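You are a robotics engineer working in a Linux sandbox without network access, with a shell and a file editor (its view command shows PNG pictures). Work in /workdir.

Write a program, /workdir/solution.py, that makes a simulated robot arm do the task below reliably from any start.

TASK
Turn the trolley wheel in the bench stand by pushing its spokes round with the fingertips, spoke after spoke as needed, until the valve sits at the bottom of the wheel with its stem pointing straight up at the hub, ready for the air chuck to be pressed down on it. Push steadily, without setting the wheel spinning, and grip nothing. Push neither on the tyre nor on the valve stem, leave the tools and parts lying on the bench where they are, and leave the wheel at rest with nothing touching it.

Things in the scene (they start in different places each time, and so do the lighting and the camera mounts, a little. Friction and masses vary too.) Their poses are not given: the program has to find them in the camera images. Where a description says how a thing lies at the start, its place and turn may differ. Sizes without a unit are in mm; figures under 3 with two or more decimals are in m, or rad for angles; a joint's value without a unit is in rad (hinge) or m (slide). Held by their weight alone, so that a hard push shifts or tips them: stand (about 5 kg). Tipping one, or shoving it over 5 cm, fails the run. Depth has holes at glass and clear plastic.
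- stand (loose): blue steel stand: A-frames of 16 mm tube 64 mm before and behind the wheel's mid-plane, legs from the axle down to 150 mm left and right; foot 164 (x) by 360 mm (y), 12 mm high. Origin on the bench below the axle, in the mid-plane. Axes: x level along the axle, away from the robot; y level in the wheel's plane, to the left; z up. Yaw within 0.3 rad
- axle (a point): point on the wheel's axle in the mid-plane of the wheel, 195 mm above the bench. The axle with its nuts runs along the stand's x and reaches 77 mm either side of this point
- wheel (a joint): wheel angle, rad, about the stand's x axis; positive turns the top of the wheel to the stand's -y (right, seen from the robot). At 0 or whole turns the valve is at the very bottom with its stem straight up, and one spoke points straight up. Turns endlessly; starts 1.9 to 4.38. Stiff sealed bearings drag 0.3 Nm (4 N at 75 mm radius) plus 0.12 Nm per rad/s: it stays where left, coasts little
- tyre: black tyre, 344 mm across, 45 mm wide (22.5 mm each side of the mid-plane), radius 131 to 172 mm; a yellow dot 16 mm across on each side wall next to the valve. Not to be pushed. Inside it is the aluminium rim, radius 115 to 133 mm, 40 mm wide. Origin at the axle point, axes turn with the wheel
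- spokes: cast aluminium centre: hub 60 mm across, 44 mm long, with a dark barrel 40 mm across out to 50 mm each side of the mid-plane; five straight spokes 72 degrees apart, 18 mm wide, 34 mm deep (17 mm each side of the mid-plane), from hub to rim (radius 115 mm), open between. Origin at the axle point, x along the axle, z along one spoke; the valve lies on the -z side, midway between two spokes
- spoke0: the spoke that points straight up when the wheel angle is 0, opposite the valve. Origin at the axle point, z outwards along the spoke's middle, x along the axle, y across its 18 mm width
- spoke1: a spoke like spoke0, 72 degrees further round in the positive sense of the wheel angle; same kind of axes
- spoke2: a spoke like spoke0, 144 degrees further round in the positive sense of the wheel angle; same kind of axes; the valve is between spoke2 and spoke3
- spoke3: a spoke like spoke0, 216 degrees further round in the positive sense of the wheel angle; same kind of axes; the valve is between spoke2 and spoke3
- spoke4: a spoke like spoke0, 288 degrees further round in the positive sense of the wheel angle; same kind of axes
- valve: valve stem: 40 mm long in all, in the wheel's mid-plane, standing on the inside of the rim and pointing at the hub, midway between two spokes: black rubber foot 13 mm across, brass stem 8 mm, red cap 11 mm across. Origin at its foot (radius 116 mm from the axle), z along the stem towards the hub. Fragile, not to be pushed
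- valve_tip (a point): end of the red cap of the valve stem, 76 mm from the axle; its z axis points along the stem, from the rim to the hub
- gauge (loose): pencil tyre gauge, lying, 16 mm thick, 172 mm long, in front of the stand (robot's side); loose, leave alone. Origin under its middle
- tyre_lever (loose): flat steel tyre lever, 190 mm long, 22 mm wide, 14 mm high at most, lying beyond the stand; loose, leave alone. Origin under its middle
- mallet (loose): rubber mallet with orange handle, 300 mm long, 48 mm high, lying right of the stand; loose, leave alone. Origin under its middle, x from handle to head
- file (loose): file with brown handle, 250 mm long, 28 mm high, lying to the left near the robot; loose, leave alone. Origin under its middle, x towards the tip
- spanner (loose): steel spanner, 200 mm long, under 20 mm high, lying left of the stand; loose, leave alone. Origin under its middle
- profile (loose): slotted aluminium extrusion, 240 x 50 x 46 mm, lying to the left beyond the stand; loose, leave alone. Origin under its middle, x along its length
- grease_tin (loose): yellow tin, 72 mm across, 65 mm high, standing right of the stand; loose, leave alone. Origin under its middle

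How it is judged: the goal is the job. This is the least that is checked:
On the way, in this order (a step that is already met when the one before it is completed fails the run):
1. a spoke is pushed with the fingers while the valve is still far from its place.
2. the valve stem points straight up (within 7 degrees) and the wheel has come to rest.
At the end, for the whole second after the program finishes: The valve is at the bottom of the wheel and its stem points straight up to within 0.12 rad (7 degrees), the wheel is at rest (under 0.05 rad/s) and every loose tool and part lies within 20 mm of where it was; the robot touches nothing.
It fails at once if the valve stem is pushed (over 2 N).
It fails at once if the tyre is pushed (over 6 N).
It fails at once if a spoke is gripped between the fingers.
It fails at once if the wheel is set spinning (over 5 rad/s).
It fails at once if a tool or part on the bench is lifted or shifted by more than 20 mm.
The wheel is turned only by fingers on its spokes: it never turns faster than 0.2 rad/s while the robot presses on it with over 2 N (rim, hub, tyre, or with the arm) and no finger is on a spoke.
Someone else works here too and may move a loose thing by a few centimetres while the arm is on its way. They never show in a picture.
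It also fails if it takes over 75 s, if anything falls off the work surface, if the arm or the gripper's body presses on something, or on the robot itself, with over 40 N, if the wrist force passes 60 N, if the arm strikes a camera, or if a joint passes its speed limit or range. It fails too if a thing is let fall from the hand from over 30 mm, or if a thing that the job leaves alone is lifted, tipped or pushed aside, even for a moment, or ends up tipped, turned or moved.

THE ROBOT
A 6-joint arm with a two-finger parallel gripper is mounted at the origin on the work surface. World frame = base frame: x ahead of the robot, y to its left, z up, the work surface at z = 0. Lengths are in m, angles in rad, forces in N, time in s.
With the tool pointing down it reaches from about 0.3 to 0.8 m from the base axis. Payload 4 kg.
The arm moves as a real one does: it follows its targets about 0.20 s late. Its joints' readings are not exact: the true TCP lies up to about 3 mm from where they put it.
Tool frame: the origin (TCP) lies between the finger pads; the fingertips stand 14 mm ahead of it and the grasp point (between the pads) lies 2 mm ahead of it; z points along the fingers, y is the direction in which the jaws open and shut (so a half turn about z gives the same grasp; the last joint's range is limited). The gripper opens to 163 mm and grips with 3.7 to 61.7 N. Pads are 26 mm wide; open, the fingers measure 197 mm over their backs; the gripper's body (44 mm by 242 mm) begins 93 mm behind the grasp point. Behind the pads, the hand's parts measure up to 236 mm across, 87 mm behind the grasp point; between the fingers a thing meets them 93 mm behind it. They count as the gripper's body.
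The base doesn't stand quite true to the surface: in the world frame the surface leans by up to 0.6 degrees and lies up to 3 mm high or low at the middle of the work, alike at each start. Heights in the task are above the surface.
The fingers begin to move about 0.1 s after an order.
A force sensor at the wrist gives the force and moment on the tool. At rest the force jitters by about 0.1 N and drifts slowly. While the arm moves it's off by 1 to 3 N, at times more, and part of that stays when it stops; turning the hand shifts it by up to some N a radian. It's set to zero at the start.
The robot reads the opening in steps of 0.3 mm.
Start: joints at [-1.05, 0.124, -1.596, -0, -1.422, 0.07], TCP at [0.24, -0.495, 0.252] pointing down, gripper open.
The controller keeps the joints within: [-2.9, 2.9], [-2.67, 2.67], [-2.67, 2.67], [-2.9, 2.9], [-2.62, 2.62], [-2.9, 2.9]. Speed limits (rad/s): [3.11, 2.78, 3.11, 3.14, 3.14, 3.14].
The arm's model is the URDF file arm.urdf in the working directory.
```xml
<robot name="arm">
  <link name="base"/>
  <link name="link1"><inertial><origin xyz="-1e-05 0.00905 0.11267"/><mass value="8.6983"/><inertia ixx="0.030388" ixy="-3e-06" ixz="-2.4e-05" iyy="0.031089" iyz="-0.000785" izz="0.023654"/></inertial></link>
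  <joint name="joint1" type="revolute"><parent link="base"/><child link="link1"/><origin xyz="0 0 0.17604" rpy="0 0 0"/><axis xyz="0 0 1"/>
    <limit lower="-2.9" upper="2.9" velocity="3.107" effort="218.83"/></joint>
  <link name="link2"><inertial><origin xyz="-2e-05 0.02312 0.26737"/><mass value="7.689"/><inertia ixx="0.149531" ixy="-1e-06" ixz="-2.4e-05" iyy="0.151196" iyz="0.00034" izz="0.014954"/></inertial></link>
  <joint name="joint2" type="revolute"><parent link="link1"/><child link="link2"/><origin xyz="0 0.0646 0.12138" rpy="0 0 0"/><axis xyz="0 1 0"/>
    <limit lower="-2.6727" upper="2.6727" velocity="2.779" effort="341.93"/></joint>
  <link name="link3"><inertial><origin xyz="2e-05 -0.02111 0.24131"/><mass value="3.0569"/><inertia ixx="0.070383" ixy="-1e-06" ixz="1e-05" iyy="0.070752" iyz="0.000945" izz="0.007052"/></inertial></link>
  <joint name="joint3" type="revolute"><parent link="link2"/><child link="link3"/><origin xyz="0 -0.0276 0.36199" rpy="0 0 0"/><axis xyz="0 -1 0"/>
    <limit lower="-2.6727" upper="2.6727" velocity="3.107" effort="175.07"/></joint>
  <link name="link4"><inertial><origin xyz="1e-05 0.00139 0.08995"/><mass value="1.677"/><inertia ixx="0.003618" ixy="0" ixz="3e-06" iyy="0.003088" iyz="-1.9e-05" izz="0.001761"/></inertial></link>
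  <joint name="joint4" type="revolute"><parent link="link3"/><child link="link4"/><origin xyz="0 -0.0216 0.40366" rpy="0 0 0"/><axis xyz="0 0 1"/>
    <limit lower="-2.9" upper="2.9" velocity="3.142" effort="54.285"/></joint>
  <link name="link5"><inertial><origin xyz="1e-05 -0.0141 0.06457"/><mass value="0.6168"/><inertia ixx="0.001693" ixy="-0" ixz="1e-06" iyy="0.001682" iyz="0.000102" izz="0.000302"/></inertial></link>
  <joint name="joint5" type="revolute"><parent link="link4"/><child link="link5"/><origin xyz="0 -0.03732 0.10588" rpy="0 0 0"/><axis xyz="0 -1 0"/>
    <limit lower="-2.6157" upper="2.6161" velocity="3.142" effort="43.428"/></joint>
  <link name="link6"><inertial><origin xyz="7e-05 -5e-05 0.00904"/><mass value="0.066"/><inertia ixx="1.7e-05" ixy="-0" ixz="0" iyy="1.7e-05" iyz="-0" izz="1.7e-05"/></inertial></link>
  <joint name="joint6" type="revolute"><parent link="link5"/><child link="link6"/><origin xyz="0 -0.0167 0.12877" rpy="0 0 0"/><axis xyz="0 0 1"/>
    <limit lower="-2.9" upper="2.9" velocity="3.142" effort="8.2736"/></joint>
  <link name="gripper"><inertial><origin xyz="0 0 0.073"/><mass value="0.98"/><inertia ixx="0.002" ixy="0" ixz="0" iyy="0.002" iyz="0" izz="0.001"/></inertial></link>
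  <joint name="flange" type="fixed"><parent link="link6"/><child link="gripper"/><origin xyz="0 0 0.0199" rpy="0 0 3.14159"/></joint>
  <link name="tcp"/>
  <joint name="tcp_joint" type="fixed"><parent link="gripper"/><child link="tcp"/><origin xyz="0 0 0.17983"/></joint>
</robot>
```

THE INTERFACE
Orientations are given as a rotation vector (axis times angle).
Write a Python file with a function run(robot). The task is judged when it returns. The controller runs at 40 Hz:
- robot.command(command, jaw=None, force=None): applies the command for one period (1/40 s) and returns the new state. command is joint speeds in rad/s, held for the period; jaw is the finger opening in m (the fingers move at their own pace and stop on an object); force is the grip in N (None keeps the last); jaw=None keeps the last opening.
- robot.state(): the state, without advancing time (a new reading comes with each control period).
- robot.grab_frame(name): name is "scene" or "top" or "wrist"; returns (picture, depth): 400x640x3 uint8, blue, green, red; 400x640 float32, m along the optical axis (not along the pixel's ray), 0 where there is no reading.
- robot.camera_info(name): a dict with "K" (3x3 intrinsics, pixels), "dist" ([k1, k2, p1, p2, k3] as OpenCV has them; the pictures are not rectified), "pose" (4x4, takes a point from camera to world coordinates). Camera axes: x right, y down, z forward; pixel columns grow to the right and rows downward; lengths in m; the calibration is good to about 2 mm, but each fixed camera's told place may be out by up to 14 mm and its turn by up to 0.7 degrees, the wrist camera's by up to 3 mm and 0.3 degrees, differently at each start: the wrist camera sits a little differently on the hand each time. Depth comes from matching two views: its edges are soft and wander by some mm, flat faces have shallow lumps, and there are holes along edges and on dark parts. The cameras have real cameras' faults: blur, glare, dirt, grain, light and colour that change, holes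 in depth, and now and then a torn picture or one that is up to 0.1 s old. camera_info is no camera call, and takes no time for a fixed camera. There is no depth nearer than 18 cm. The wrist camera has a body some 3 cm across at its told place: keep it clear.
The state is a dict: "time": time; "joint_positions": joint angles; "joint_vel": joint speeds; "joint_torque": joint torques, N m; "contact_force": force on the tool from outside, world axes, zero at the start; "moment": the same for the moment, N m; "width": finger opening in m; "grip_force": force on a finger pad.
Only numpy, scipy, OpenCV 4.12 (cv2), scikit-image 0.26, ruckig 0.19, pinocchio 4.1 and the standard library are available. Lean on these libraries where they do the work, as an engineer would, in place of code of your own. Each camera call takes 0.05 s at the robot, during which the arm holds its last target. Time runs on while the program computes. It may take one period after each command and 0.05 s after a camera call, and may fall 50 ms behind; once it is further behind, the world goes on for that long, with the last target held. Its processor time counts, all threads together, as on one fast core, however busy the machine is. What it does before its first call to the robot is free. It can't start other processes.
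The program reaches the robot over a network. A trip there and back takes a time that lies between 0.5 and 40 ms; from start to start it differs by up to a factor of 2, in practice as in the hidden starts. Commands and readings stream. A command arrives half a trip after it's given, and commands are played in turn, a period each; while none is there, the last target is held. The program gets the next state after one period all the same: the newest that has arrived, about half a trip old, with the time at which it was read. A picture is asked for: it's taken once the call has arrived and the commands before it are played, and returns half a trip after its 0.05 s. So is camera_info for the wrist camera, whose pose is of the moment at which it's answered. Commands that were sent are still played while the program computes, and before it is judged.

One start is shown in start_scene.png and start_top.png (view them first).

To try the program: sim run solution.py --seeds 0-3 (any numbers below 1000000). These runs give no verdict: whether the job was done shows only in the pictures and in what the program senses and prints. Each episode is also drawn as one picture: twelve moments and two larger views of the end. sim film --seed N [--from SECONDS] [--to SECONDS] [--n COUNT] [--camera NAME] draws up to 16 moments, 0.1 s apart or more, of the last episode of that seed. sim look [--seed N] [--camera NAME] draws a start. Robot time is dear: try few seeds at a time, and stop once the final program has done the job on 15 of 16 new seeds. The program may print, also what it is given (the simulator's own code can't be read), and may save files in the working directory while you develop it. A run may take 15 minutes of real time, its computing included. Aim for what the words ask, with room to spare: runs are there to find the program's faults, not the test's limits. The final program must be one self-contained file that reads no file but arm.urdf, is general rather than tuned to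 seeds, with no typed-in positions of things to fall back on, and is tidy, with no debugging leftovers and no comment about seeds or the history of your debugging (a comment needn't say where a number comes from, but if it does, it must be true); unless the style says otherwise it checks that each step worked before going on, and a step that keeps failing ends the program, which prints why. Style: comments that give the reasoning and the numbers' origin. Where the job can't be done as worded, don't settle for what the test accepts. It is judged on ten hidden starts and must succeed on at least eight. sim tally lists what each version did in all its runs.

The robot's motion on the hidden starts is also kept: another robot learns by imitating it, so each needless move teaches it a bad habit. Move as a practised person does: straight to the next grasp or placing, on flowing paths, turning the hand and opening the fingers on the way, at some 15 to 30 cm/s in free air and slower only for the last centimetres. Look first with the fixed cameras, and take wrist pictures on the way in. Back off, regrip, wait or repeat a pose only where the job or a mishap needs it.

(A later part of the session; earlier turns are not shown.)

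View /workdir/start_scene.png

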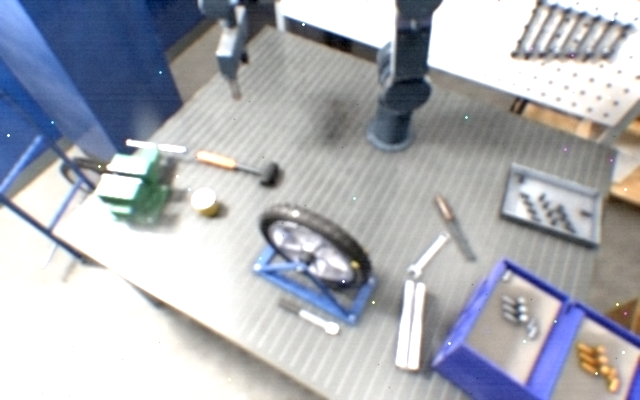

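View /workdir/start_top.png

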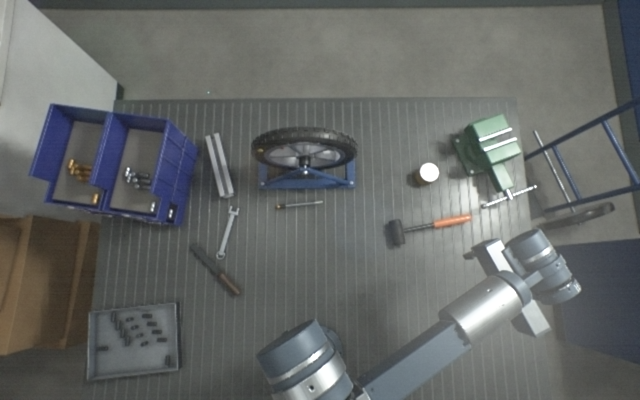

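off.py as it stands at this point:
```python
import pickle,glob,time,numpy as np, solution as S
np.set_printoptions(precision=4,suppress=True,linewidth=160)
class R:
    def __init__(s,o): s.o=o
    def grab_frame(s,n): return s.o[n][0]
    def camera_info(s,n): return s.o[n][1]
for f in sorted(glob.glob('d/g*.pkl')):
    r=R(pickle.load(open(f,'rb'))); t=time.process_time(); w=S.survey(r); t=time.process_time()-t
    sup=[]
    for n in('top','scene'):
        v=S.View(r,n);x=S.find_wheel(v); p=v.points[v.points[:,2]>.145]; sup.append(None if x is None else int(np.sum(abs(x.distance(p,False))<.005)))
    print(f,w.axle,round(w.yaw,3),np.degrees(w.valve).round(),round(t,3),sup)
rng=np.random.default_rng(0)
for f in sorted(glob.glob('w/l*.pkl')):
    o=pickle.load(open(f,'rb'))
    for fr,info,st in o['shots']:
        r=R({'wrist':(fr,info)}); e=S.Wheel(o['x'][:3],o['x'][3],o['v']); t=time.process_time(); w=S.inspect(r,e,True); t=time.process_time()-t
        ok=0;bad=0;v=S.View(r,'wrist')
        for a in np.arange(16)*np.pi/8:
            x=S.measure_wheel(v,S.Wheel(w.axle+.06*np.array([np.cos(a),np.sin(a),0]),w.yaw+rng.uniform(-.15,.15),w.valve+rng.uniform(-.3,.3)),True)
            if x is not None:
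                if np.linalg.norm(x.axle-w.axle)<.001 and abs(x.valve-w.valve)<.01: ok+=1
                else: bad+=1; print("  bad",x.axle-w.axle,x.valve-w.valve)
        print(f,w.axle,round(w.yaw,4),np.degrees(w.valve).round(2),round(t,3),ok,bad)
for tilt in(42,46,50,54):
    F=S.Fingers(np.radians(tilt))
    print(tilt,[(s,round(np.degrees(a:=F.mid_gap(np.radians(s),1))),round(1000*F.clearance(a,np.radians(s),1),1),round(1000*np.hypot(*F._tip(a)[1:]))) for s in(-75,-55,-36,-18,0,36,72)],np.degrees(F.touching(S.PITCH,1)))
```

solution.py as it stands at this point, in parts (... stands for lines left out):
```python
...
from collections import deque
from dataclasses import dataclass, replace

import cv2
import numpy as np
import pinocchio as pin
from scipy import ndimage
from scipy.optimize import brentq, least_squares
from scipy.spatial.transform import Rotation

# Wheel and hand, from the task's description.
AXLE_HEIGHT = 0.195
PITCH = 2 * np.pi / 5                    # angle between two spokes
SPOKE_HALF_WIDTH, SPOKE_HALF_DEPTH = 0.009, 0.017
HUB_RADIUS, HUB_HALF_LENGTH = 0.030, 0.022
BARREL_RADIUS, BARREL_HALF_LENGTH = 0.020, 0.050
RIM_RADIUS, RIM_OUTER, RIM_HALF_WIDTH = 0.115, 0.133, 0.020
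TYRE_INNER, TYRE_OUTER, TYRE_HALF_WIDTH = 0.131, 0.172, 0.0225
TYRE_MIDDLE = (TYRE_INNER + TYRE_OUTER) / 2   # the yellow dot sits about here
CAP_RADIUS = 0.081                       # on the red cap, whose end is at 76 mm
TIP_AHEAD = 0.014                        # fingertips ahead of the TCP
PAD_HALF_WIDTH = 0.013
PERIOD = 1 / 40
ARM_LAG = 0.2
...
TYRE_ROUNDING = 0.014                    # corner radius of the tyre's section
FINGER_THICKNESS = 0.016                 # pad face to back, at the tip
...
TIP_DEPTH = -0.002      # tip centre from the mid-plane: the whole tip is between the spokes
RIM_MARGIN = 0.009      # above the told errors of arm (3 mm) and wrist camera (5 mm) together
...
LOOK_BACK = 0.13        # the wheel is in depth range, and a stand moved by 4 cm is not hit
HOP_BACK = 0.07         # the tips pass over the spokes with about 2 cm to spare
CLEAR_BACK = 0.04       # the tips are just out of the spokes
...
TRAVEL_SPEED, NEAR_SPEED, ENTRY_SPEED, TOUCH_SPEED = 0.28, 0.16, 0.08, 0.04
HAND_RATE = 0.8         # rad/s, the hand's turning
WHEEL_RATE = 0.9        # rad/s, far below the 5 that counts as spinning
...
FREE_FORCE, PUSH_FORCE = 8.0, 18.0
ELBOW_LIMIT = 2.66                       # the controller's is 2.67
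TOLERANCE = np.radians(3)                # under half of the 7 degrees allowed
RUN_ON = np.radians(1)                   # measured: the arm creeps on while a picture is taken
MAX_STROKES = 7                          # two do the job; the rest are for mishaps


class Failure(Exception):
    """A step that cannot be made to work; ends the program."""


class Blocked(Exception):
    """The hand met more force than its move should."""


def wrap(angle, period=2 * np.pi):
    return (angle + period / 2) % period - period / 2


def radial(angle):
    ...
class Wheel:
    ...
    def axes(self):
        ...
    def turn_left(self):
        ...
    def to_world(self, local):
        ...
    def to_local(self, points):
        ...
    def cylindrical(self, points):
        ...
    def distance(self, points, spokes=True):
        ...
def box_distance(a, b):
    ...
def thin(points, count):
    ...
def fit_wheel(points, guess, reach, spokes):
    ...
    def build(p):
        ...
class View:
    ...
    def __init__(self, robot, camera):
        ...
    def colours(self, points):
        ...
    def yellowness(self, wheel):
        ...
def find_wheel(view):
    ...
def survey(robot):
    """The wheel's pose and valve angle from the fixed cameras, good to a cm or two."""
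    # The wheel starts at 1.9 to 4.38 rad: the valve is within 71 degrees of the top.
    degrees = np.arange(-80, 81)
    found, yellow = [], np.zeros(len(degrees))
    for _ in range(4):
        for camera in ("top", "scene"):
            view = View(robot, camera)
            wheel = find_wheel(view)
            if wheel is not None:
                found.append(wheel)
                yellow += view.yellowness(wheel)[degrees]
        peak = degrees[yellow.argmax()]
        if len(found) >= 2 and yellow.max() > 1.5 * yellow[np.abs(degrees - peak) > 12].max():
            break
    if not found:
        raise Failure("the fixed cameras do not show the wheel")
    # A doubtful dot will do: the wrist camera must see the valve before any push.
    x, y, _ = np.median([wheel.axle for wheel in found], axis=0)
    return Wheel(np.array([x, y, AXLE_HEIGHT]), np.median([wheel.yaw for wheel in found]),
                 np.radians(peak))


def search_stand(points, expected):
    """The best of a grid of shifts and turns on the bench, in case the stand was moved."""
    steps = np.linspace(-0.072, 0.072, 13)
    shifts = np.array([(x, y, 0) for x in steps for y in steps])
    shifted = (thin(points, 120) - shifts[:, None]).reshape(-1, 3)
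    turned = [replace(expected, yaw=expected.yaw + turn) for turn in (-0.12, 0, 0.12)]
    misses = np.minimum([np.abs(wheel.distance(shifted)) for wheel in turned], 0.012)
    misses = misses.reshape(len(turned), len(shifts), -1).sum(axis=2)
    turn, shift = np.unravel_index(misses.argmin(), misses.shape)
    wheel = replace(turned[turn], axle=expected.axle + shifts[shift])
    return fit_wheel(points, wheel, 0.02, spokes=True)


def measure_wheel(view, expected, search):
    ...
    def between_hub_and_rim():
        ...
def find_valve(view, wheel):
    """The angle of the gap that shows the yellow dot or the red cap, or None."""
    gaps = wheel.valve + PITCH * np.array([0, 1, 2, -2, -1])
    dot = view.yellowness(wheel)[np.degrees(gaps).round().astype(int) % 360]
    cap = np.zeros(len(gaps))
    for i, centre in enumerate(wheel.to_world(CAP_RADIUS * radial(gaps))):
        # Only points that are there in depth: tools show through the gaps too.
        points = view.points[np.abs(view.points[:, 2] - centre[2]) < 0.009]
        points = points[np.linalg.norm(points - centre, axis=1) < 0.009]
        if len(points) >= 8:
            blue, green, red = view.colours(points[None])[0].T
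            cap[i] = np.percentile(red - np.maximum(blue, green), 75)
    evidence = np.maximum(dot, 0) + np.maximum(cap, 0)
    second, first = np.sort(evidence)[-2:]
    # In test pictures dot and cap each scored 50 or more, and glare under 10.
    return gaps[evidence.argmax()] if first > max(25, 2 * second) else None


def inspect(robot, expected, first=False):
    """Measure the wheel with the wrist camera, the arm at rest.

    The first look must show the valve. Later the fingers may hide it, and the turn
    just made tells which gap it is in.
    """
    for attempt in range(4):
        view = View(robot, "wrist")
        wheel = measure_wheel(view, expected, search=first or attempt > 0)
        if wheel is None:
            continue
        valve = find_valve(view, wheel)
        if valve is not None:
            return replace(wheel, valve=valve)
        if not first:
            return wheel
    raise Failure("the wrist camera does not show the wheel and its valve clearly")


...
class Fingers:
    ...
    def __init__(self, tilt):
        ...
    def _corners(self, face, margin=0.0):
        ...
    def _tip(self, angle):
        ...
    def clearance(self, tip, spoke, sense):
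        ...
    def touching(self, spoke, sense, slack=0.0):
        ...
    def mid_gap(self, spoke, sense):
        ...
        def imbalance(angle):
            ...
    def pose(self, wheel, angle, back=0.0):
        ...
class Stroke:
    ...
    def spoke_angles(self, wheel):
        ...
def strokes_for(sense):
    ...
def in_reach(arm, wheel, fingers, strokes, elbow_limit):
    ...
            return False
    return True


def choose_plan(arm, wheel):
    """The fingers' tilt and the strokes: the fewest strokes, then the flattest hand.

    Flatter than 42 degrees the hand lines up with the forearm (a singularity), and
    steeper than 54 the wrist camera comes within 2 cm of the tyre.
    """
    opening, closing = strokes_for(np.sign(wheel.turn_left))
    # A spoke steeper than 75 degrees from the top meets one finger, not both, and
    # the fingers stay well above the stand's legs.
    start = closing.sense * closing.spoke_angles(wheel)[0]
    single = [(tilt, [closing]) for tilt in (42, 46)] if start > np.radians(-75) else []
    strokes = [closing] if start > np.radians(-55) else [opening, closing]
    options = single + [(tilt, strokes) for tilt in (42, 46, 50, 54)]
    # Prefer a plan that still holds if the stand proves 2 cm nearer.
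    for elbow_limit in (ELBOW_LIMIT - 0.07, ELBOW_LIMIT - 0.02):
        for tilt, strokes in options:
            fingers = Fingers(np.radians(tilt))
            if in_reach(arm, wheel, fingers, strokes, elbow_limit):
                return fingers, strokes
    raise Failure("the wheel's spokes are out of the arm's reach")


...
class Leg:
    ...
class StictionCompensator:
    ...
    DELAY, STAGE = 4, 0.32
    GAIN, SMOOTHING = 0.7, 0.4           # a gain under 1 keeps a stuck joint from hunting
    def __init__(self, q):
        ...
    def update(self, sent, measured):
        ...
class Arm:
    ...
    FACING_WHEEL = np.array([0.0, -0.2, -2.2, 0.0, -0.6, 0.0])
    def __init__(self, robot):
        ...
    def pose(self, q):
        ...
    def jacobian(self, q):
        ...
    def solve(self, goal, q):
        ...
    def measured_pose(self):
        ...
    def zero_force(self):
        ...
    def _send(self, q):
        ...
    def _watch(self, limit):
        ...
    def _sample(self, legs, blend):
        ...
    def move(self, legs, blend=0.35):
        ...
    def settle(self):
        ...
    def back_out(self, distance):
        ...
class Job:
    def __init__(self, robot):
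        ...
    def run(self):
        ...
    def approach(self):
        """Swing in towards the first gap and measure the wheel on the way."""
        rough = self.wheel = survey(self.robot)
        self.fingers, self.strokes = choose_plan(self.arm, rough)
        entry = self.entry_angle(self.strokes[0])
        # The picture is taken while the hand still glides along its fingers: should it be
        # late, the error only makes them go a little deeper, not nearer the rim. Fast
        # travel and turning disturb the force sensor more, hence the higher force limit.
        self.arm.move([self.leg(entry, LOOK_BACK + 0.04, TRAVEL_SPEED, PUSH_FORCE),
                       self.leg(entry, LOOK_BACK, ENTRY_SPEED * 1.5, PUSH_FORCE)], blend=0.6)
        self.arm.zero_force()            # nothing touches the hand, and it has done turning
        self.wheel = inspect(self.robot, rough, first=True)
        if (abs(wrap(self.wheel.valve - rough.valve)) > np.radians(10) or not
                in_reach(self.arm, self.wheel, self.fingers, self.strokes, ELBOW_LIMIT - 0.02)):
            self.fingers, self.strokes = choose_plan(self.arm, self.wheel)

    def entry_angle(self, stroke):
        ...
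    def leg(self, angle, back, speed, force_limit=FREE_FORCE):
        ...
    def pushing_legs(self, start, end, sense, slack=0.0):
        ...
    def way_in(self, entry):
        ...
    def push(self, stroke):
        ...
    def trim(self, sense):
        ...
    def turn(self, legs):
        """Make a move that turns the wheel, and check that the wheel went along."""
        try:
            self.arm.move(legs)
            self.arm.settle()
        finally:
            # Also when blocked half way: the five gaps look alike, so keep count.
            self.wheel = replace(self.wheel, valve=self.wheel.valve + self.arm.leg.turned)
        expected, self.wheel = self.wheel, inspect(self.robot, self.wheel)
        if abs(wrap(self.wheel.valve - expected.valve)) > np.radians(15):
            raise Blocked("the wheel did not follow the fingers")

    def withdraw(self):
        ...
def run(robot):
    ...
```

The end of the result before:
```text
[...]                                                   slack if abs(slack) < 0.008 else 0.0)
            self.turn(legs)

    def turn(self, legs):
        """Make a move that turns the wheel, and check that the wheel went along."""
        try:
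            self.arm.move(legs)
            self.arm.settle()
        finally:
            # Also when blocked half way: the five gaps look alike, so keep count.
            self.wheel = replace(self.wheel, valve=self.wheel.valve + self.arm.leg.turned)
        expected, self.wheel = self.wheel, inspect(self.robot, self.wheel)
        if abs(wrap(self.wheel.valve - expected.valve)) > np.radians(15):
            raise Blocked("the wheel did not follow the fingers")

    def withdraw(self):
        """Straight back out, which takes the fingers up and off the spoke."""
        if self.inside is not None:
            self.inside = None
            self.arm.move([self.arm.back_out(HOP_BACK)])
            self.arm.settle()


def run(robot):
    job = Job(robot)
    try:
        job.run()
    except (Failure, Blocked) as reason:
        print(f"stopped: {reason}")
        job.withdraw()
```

```bash
cd /workdir; cat > t3.py <<'E'
import pickle,numpy as np,cv2,solution as S
I=[]
for n in('6652','6522'):
    o=pickle.load(open(f'r/{n}.pkl','rb')); f=[f for f in o['frames'] if f[0]=='wrist'][0]; i,ax,yaw,v=o['looks'][0]
    class F:
        camera_info=lambda s,n:f[2]
        grab_frame=lambda s,n:f[1]
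    view=S.View(F(),'wrist'); w=S.Wheel(ax,yaw,v); gaps=v+S.PITCH*np.array([0,1,2,-2,-1])
    print(np.degrees(gaps).round(),view.yellowness(w)[np.degrees(gaps).round().astype(int)%360].round(),view.colours(w.to_world(S.TYRE_MIDDLE*S.radial(gaps)+[-.0225,0,0])[None])); I.append(f[1][0])
cv2.imwrite('a.png',np.hstack(I))
E
python t3.py
```

View /workdir/a.png

```text
[ -29.   43.  115. -173. -101.] [66. -0.  0. 22.  0.] [[[ 80. 150. 147.]
  [105.  94.  83.]
  [ 98.  87.  76.]
  [105.  99.  88.]
  [ 81.  84.  75.]]]
[  44.  116.  188. -100.  -28.] [ 0.  0.  0.  1. -1.] [[[  0.   0.   0.]
  [152. 154. 146.]
  [180. 165. 157.]
  [116. 120. 115.]
  [130. 129. 127.]]]
```

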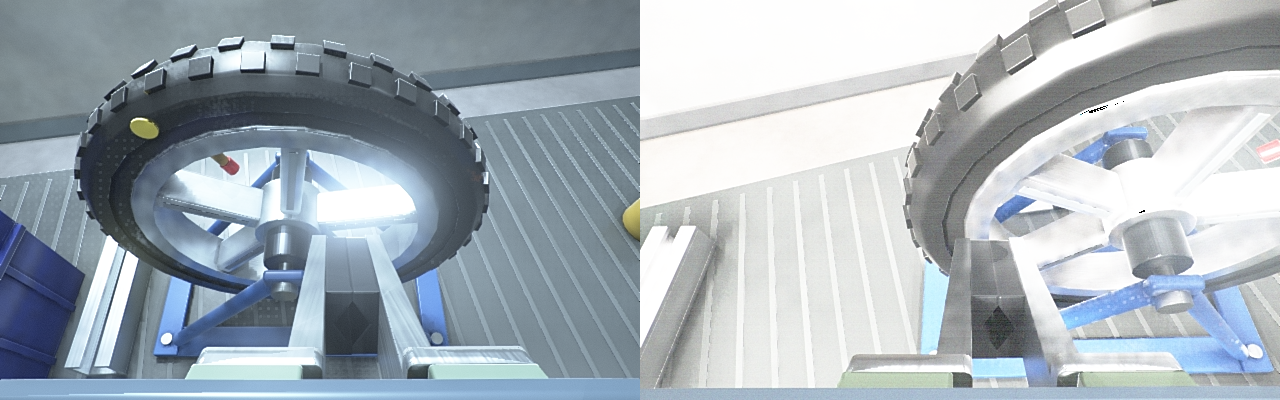

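```bash
cd /workdir; python - <<'E'
s=open('solution.py').read()
def rep(a,b):
    global s
    assert s.count(a)==1,(a,s.count(a)); s=s.replace(a,b)
def between(a,b,new):
    global s
    i=s.index(a); j=s.index(b,i); s=s[:i]+new+s[j:]
rep("from scipy.spatial.transform import Rotation\n","")
s=s.replace("turn_left","turn_to_go")
rep('''    """The wheel's pose and valve angle from the fixed cameras, good to a cm or two."""''',
'''    """The wheel from the fixed cameras, good to a cm or two, and whether its dot was clear."""''')
rep('''        if len(found) >= 2 and yellow.max() > 1.5 * yellow[np.abs(degrees - peak) > 12].max():
''','''        clear = yellow.max() > max(5, 1.5 * yellow[np.abs(degrees - peak) > 12].max())
        if clear and len(found) >= 2:
''')
between("    # A doubtful dot will do","def search_stand",'''    x, y, _ = np.median([wheel.axle for wheel in found], axis=0)
    yaw = np.median([wheel.yaw for wheel in found])
    return Wheel(np.array([x, y, AXLE_HEIGHT]), yaw, np.radians(peak)), clear


''')
rep('''    cap = np.zeros(len(gaps))
''','''    dot[np.abs(wrap(gaps)) > np.radians(110)] = 0    # lower down, grey beside blue looks yellow
    cap = np.zeros(len(gaps))
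''')
rep("# In test pictures dot and cap each scored 50 or more, and glare under 10.","# In test pictures a valve in plain view scored over 30, and glare under 10.")
between("def inspect(","# ------",'''def inspect(robot, expected, search=False, trust=PITCH / 2):
    """Measure the wheel with the wrist camera.

    The valve may be hidden or out of the picture. It is then taken to be in the expected
    gap, provided that the spokes stand within `trust` of where they were expected.
    """
    for attempt in range(4):
        view = View(robot, "wrist")
        wheel = measure_wheel(view, expected, search or attempt > 0)
        if wheel is None:
            continue
        valve = find_valve(view, wheel)
        if valve is not None:
            return replace(wheel, valve=valve)
        if abs(wheel.valve - expected.valve) <= trust:
            return wheel
    raise Failure("the wrist camera does not show the wheel and its valve clearly")


''')
rep('''        rough = self.wheel = survey(self.robot)
''','''        rough, dot_is_clear = survey(self.robot)
        self.wheel = rough
''')
rep('''        self.wheel = inspect(self.robot, rough, first=True)
''','''        # The fixed cameras place a clear dot to about 3 degrees; a doubtful one is no guide.
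        self.wheel = inspect(self.robot, rough, search=True,
                             trust=np.radians(8) if dot_is_clear else 0.0)
        print(f"found the wheel {1000 * np.linalg.norm(self.wheel.axle - rough.axle):.0f} mm from "
              f"the fixed cameras' estimate, {np.degrees(self.wheel.turn_to_go):.0f} degrees to go")
''')
rep('''        if abs(wrap(self.wheel.valve - expected.valve)) > np.radians(15):
''','''        print(f"pushed: {np.degrees(self.wheel.turn_to_go):.1f} degrees to go")
        if abs(wrap(self.wheel.valve - expected.valve)) > np.radians(15):
''')
rep("should it be\n        # late, the error only makes them go a little deeper, not nearer the rim. Fast\n","should it be\n        # an old one, the error only makes them go a little deeper, not nearer the rim. Fast\n")
rep("    Flatter than 42 degrees the hand lines up with the forearm (a singularity), and\n    steeper than 54","    Much flatter than 42 degrees the hand lines up with the forearm (a singularity), and\n    steeper than 54")
rep('''    # A spoke steeper than 75 degrees from the top meets one finger, not both, and
    # the fingers stay well above the stand's legs.
''','''    # A spoke within 75 degrees of the top meets one finger, not both, and the fingers stay
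    # well above the stand's legs. Within 55, an opening stroke would hardly raise it.
''')
rep("# Within 55" if False else "Within 55, an opening stroke would hardly raise it.","Within 55 an opening stroke is not worth its hop.")
rep('''"""The hand met more force than its move should."""''','''"""A move met too much force, or did not turn the wheel; worth another try."""''')
open('solution.py','w').write(s)
E
sed -i 's/w=S.survey(r)/w,c=S.survey(r)/; s/round(t,3),sup/round(t,3),sup,c/' off.py; python off.py | head -24 | sed 's/np.float64//g'; awk 'length>100' solution.py; sim run solution.py --seeds 100-107 | grep -v drawn
```

```text
d/g0_953.pkl [ 0.706  -0.0058  0.195 ] -0.239 13.0 0.254 [475, 681] True
d/g10_2348.pkl [ 0.6475 -0.0687  0.195 ] -0.209 2.0 0.258 [446, 653] True
d/g11_2351.pkl [ 0.4775 -0.0775  0.195 ] -0.275 -49.0 0.285 [439, 628] True
d/g12_2923.pkl [0.5685 0.0135 0.195 ] -0.191 -21.0 0.306 [440, 683] True
d/g13_2953.pkl [ 0.6948 -0.001   0.195 ] 0.103 -7.0 0.215 [535, 797] True
d/g14_2956.pkl [ 0.5744 -0.0911  0.195 ] 0.22 21.0 0.185 [480, 784] True
d/g15_2959.pkl [0.6315 0.0487 0.195 ] -0.279 10.0 0.216 [492, 751] True
d/g1_954.pkl [0.7109 0.1239 0.195 ] 0.271 -27.0 0.225 [530, 925] True
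d/g2_950.pkl [ 0.6525 -0.089   0.195 ] -0.292 45.0 0.305 [539, 646] True
d/g3_955.pkl [ 0.6798 -0.0178  0.195 ] 0.05 -58.0 0.248 [503, 757] True
d/g4_1685.pkl [0.6985 0.0678 0.195 ] -0.252 15.0 0.24 [459, 754] True
d/g5_1687.pkl [0.6577 0.1537 0.195 ] -0.162 -29.0 0.209 [454, 903] True
d/g6_1689.pkl [ 0.6683 -0.0014  0.195 ] -0.041 42.0 0.21 [536, 735] True
d/g7_1684.pkl [0.5863 0.0586 0.195 ] -0.066 69.0 0.224 [453, 802] True
d/g8_2342.pkl [0.6581 0.0848 0.195 ] 0.159 52.0 0.215 [495, 854] True
d/g9_2345.pkl [ 0.6249 -0.0066  0.195 ] 0.168 31.0 0.215 [518, 727] True
w/l478.pkl [ 0.4865 -0.0759  0.1919] -0.2834 -50.95 0.118 16 0
w/l478.pkl [ 0.4862 -0.0752  0.1919] -0.2837 -50.86 0.077 14 0
w/l625.pkl [ 0.6231 -0.0169  0.1957] 0.1675 30.05 0.085 16 0
w/l625.pkl [ 0.6226 -0.0168  0.196 ] 0.1663 30.15 0.072 15 0
w/l647.pkl [ 0.6499 -0.0739  0.1914] -0.2056 1.13 0.097 16 0
w/l647.pkl [ 0.649  -0.0738  0.1912] -0.2058 1.14 0.083 15 0
w/l657.pkl [0.6489 0.0895 0.1964] 0.1719 51.97 0.117 15 0
w/l657.pkl [0.6485 0.0903 0.1962] 0.1715 52.19 0.073 14 0
seed 100: ran (10.76 s)
  peaks (forces smoothed over 0.04 s; joint_speed as a share of its limit): {'wrist_N': 9.65, 'joint_speed': 0.38}
  printed:
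    found the wheel 8 mm from the fixed cameras' estimate, 113 degrees to go
    pushed: 1.1 degrees to go
    done: the valve is 0.5 degrees from the bottom
seed 101: ran (13.49 s)
  peaks (forces smoothed over 0.04 s; joint_speed as a share of its limit): {'wrist_N': 10.15, 'joint_speed': 0.21}
  printed:
    found the wheel 11 mm from the fixed cameras' estimate, -150 degrees to go
    pushed: -91.7 degrees to go
    pushed: -2.6 degrees to go
    done: the valve is 2.4 degrees from the bottom
seed 102: ran (14.12 s)
  peaks (forces smoothed over 0.04 s; joint_speed as a share of its limit): {'wrist_N': 9.15, 'joint_speed': 0.26}
  printed:
    found the wheel 10 mm from the fixed cameras' estimate, 155 degrees to go
    pushed: 91.4 degrees to go
    pushed: 0.2 degrees to go
    done: the valve is 0.0 degrees from the bottom
seed 103: ran (11.3 s)
  peaks (forces smoothed over 0.04 s; joint_speed as a share of its limit): {'wrist_N': 8.96, 'joint_speed': 0.31}
  printed:
    found the wheel 11 mm from the fixed cameras' estimate, 130 degrees to go
    pushed: 0.3 degrees to go
    done: the valve is 0.2 degrees from the bottom
seed 104: ran (13.79 s)
  peaks (forces smoothed over 0.04 s; joint_speed as a share of its limit): {'wrist_N': 8.85, 'joint_speed': 0.31}
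  printed:
    found the wheel 7 mm from the fixed cameras' estimate, -162 degrees to go
    pushed: -90.7 degrees to go
    pushed: -0.6 degrees to go
    done: the valve is 0.5 degrees from the bottom
seed 105: ran (14.67 s)
  peaks (forces smoothed over 0.04 s; joint_speed as a share of its limit): {'wrist_N': 8.76, 'joint_speed': 0.24}
  printed:
    found the wheel 20 mm from the fixed cameras' estimate, -164 degrees to go
    pushed: -95.4 degrees to go
    pushed: -3.6 degrees to go
    done: the valve is 2.9 degrees from the bottom
seed 106: ran (11.27 s)
  peaks (forces smoothed over 0.04 s; joint_speed as a share of its limit): {'wrist_N': 7.99, 'joint_speed': 0.24}
  printed:
    found the wheel 8 mm from the fixed cameras' estimate, 114 degrees to go
    pushed: 5.2 degrees to go
    pushed: 1.4 degrees to go
    done: the valve is 1.3 degrees from the bottom
seed 107: ran (14.17 s)
  peaks (forces smoothed over 0.04 s; joint_speed as a share of its limit): {'wrist_N': 8.86, 'joint_speed': 0.23}
  printed:
    found the wheel 9 mm from the fixed cameras' estimate, -178 degrees to go
    pushed: -92.7 degrees to go
    pushed: -1.6 degrees to go
    done: the valve is 2.0 degrees from the bottom
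8 run
```

```bash
cd /workdir; sim run solution.py --seeds 108-115; sim tally solution.py
```

```text
seed 108: ran (10.85 s)
  peaks (forces smoothed over 0.04 s; joint_speed as a share of its limit): {'wrist_N': 10.12, 'joint_speed': 0.33}
  printed:
    found the wheel 6 mm from the fixed cameras' estimate, -143 degrees to go
    pushed: 1.4 degrees to go
    done: the valve is 1.5 degrees from the bottom
seed 109: ran (15.76 s)
  peaks (forces smoothed over 0.04 s; joint_speed as a share of its limit): {'wrist_N': 8.5, 'joint_speed': 0.26}
  printed:
    found the wheel 4 mm from the fixed cameras' estimate, 166 degrees to go
    pushed: 91.3 degrees to go
    pushed: 0.0 degrees to go
    done: the valve is 0.3 degrees from the bottom
seed 110: ran (10.61 s)
  peaks (forces smoothed over 0.04 s; joint_speed as a share of its limit): {'wrist_N': 12.04, 'joint_speed': 0.27}
  printed:
    found the wheel 8 mm from the fixed cameras' estimate, -142 degrees to go
    pushed: -0.9 degrees to go
    done: the valve is 0.3 degrees from the bottom
seed 111: ran (11.87 s, 0.05 s of it while the program computed)
  peaks (forces smoothed over 0.04 s; joint_speed as a share of its limit): {'wrist_N': 9.56, 'joint_speed': 0.25}
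  printed:
    found the wheel 5 mm from the fixed cameras' estimate, 143 degrees to go
    pushed: 4.8 degrees to go
    pushed: 1.1 degrees to go
    done: the valve is 0.6 degrees from the bottom
seed 112: ran (10.74 s)
  peaks (forces smoothed over 0.04 s; joint_speed as a share of its limit): {'wrist_N': 9.18, 'joint_speed': 0.44}
  printed:
    found the wheel 7 mm from the fixed cameras' estimate, -119 degrees to go
    pushed: -1.3 degrees to go
    done: the valve is 1.4 degrees from the bottom
seed 113: ran (13.95 s)
  peaks (forces smoothed over 0.04 s; joint_speed as a share of its limit): {'wrist_N': 8.67, 'joint_speed': 0.25}
  printed:
    found the wheel 10 mm from the fixed cameras' estimate, -173 degrees to go
    pushed: -93.3 degrees to go
    pushed: -3.0 degrees to go
    done: the valve is 2.9 degrees from the bottom
seed 114: ran (14.43 s)
  peaks (forces smoothed over 0.04 s; joint_speed as a share of its limit): {'wrist_N': 8.83, 'joint_speed': 0.47}
  printed:
    found the wheel 10 mm from the fixed cameras' estimate, 165 degrees to go
    pushed: 92.2 degrees to go
    pushed: 1.0 degrees to go
    done: the valve is 0.4 degrees from the bottom
seed 115: ran (10.16 s)
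  peaks (forces smoothed over 0.04 s; joint_speed as a share of its limit): {'wrist_N': 9.22, 'joint_speed': 0.26}
  printed:
    found the wheel 7 mm from the fixed cameras' estimate, -109 degrees to go
    pushed: 1.9 degrees to go
    done: the valve is 1.8 degrees from the bottom
seed 108 drawn, picture: /workdir/pics/film_56_108.png
seed 109 drawn, picture: /workdir/pics/film_56_109.png
seed 110 drawn, picture: /workdir/pics/film_56_110.png
seed 111 drawn, picture: /workdir/pics/film_56_111.png
seed 112 drawn, picture: /workdir/pics/film_56_112.png
seed 113 drawn, picture: /workdir/pics/film_56_113.png
seed 114 drawn, picture: /workdir/pics/film_56_114.png
seed 115 drawn, picture: /workdir/pics/film_56_115.png
8 run
version 1, grab.py: 4 runs, on seeds 0-3; peak wrist force 0 N, highest fall 0 mm, largest shift of a thing to be left alone 0 mm
version 2, grab.py: 12 runs, on seeds 4-15; peak wrist force 0 N, highest fall 0 mm, largest shift of a thing to be left alone 0 mm
version 3, look.py: 4 runs, on seeds 8-11; peak wrist force 1 N, highest fall 0 mm, largest shift of a thing to be left alone 0 mm
version 4, dev.py: 4 runs, on seeds 8-11; peak wrist force 12 N, highest fall 0 mm, largest shift of a thing to be left alone 0 mm
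version 5, dev.py: 4 runs, on seeds 8-11; peak wrist force 11 N, highest fall 0 mm, largest shift of a thing to be left alone 0 mm
version 6, dev.py: 8 runs, on seeds 0-7; peak wrist force 10 N, highest fall 0 mm, largest shift of a thing to be left alone 0 mm
version 7, dev2.py: 4 runs, on seeds 0-3; peak wrist force 10 N, highest fall 0 mm, largest shift of a thing to be left alone 0 mm
version 8, solution.py as it stands: 16 runs, on seeds 100-115; peak wrist force 12 N, highest fall 0 mm, largest shift of a thing to be left alone 0 mm
```

View /workdir/pics/film_56_114.png

```bash
cd /workdir; python -c "
import cv2,numpy as np,glob
fs=[sorted(glob.glob(f'pics/film_*_{s}.png'))[-1] for s in range(100,116)]
I=[cv2.resize(cv2.imread(f)[675:,:600],(440,330)) for f in fs]
cv2.imwrite('a.png',np.vstack([np.hstack(I[i:i+4]) for i in range(0,16,4)]))"; mkdir -p scratch; mv d w r b.png grab.py v.py t.py t2.py t3.py k.py lib.py p1.py p2.py look.py off.py dyn.py dev*.py inj.py an.py an2.py id.py mg.py scratch/; rm -rf __pycache__; ls
```

View /workdir/a.png

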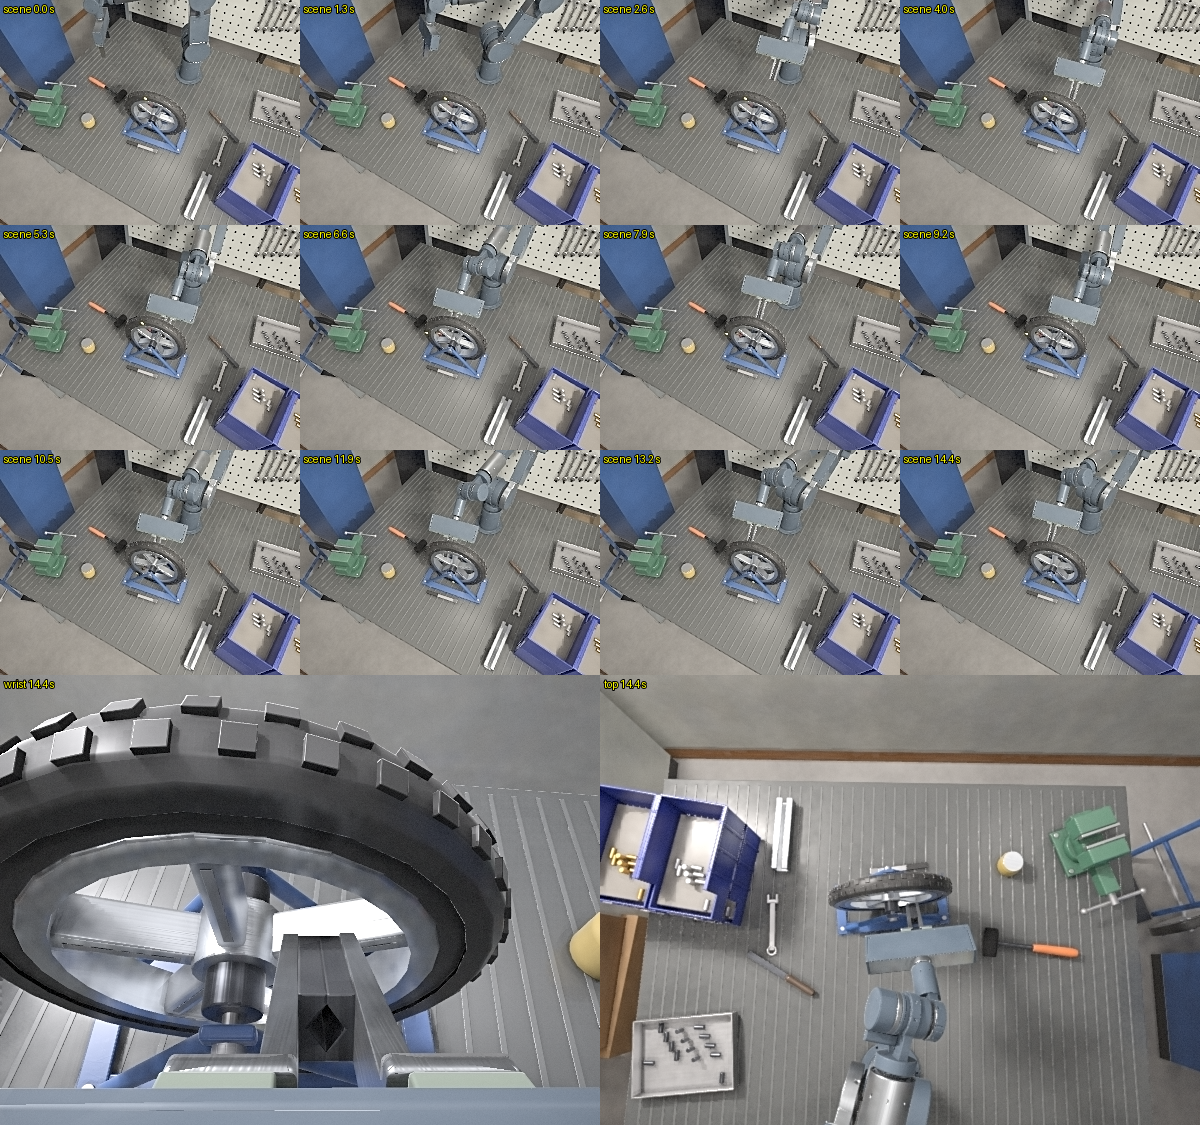

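```text
a.png
arm.urdf
pics
scratch
solution.py
start_scene.png
start_top.png
```

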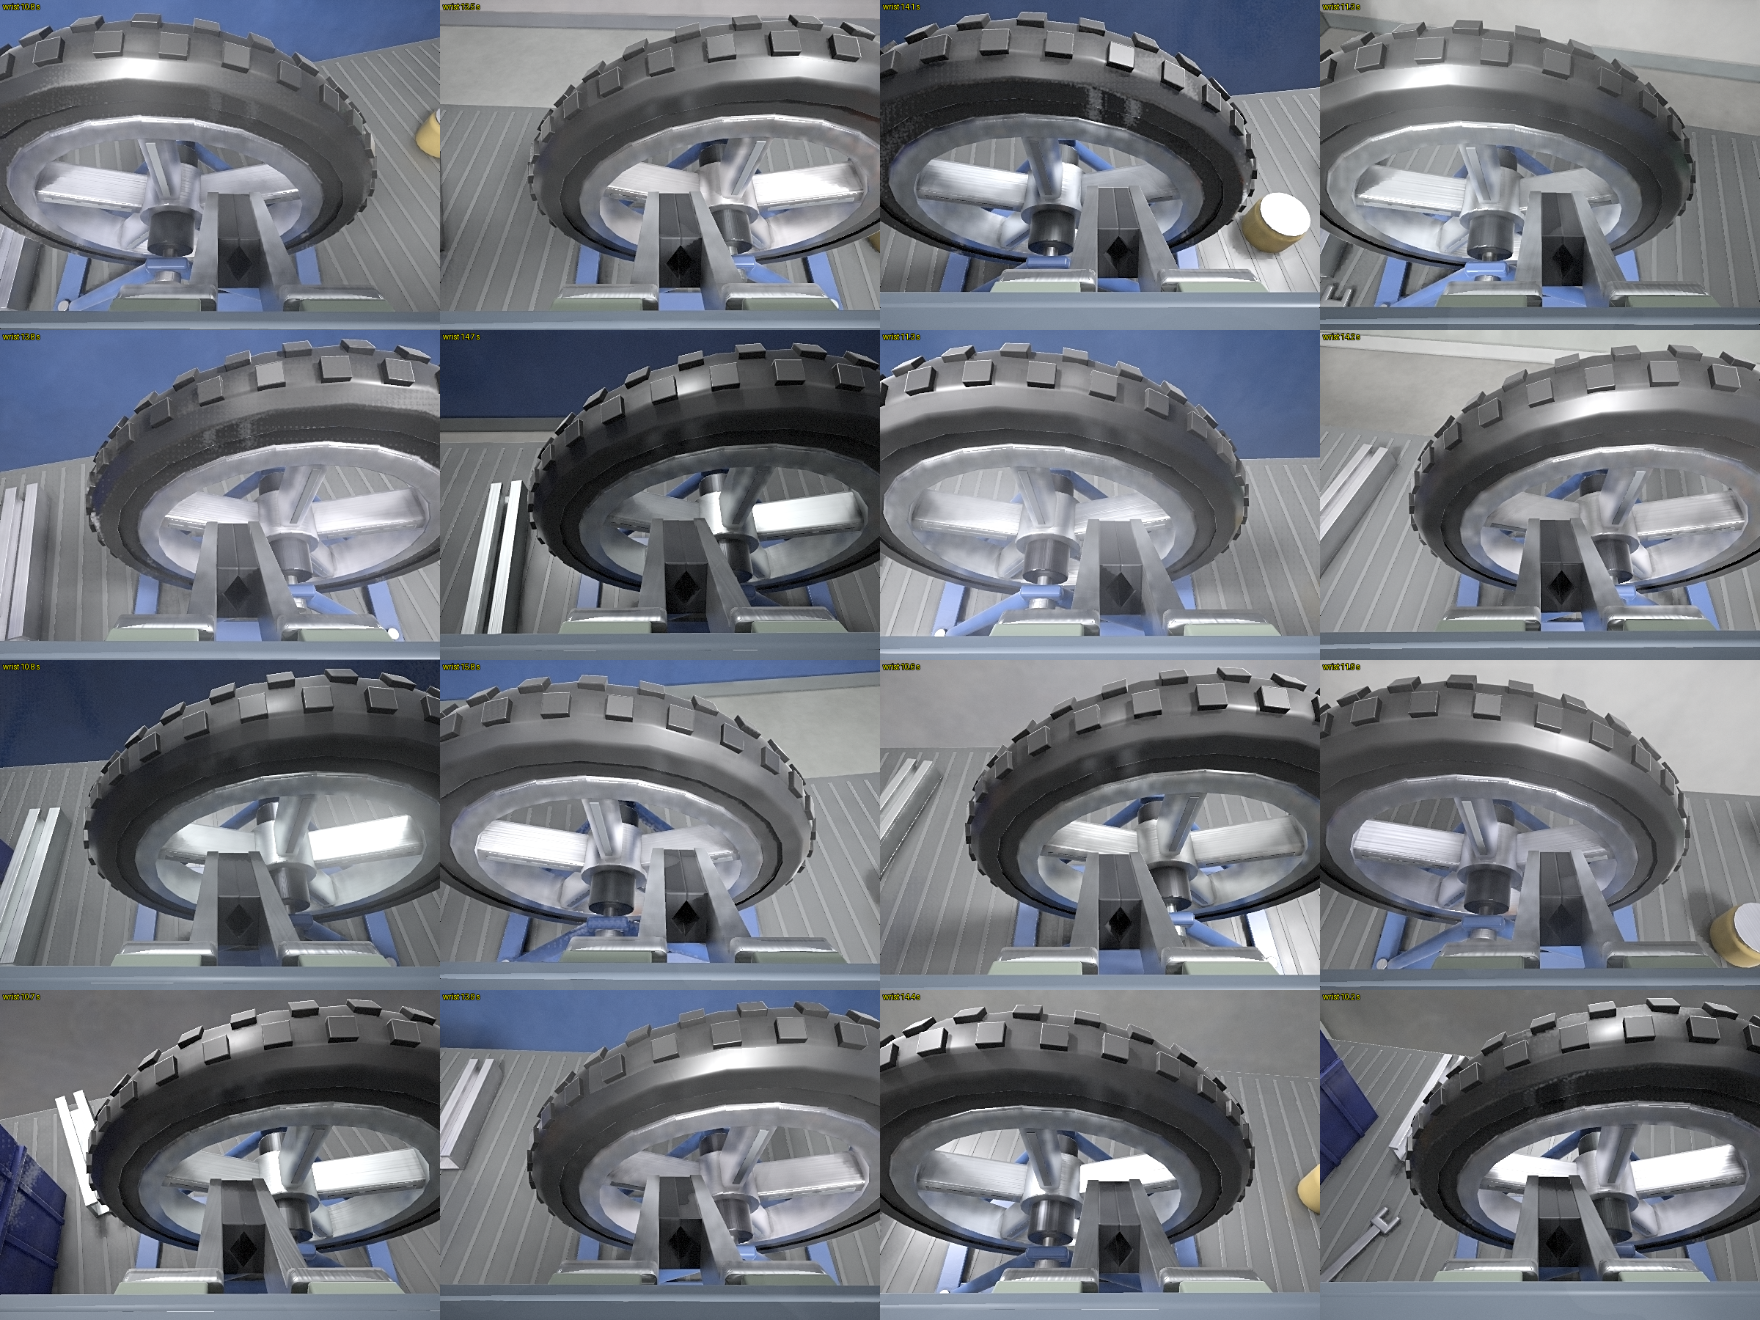

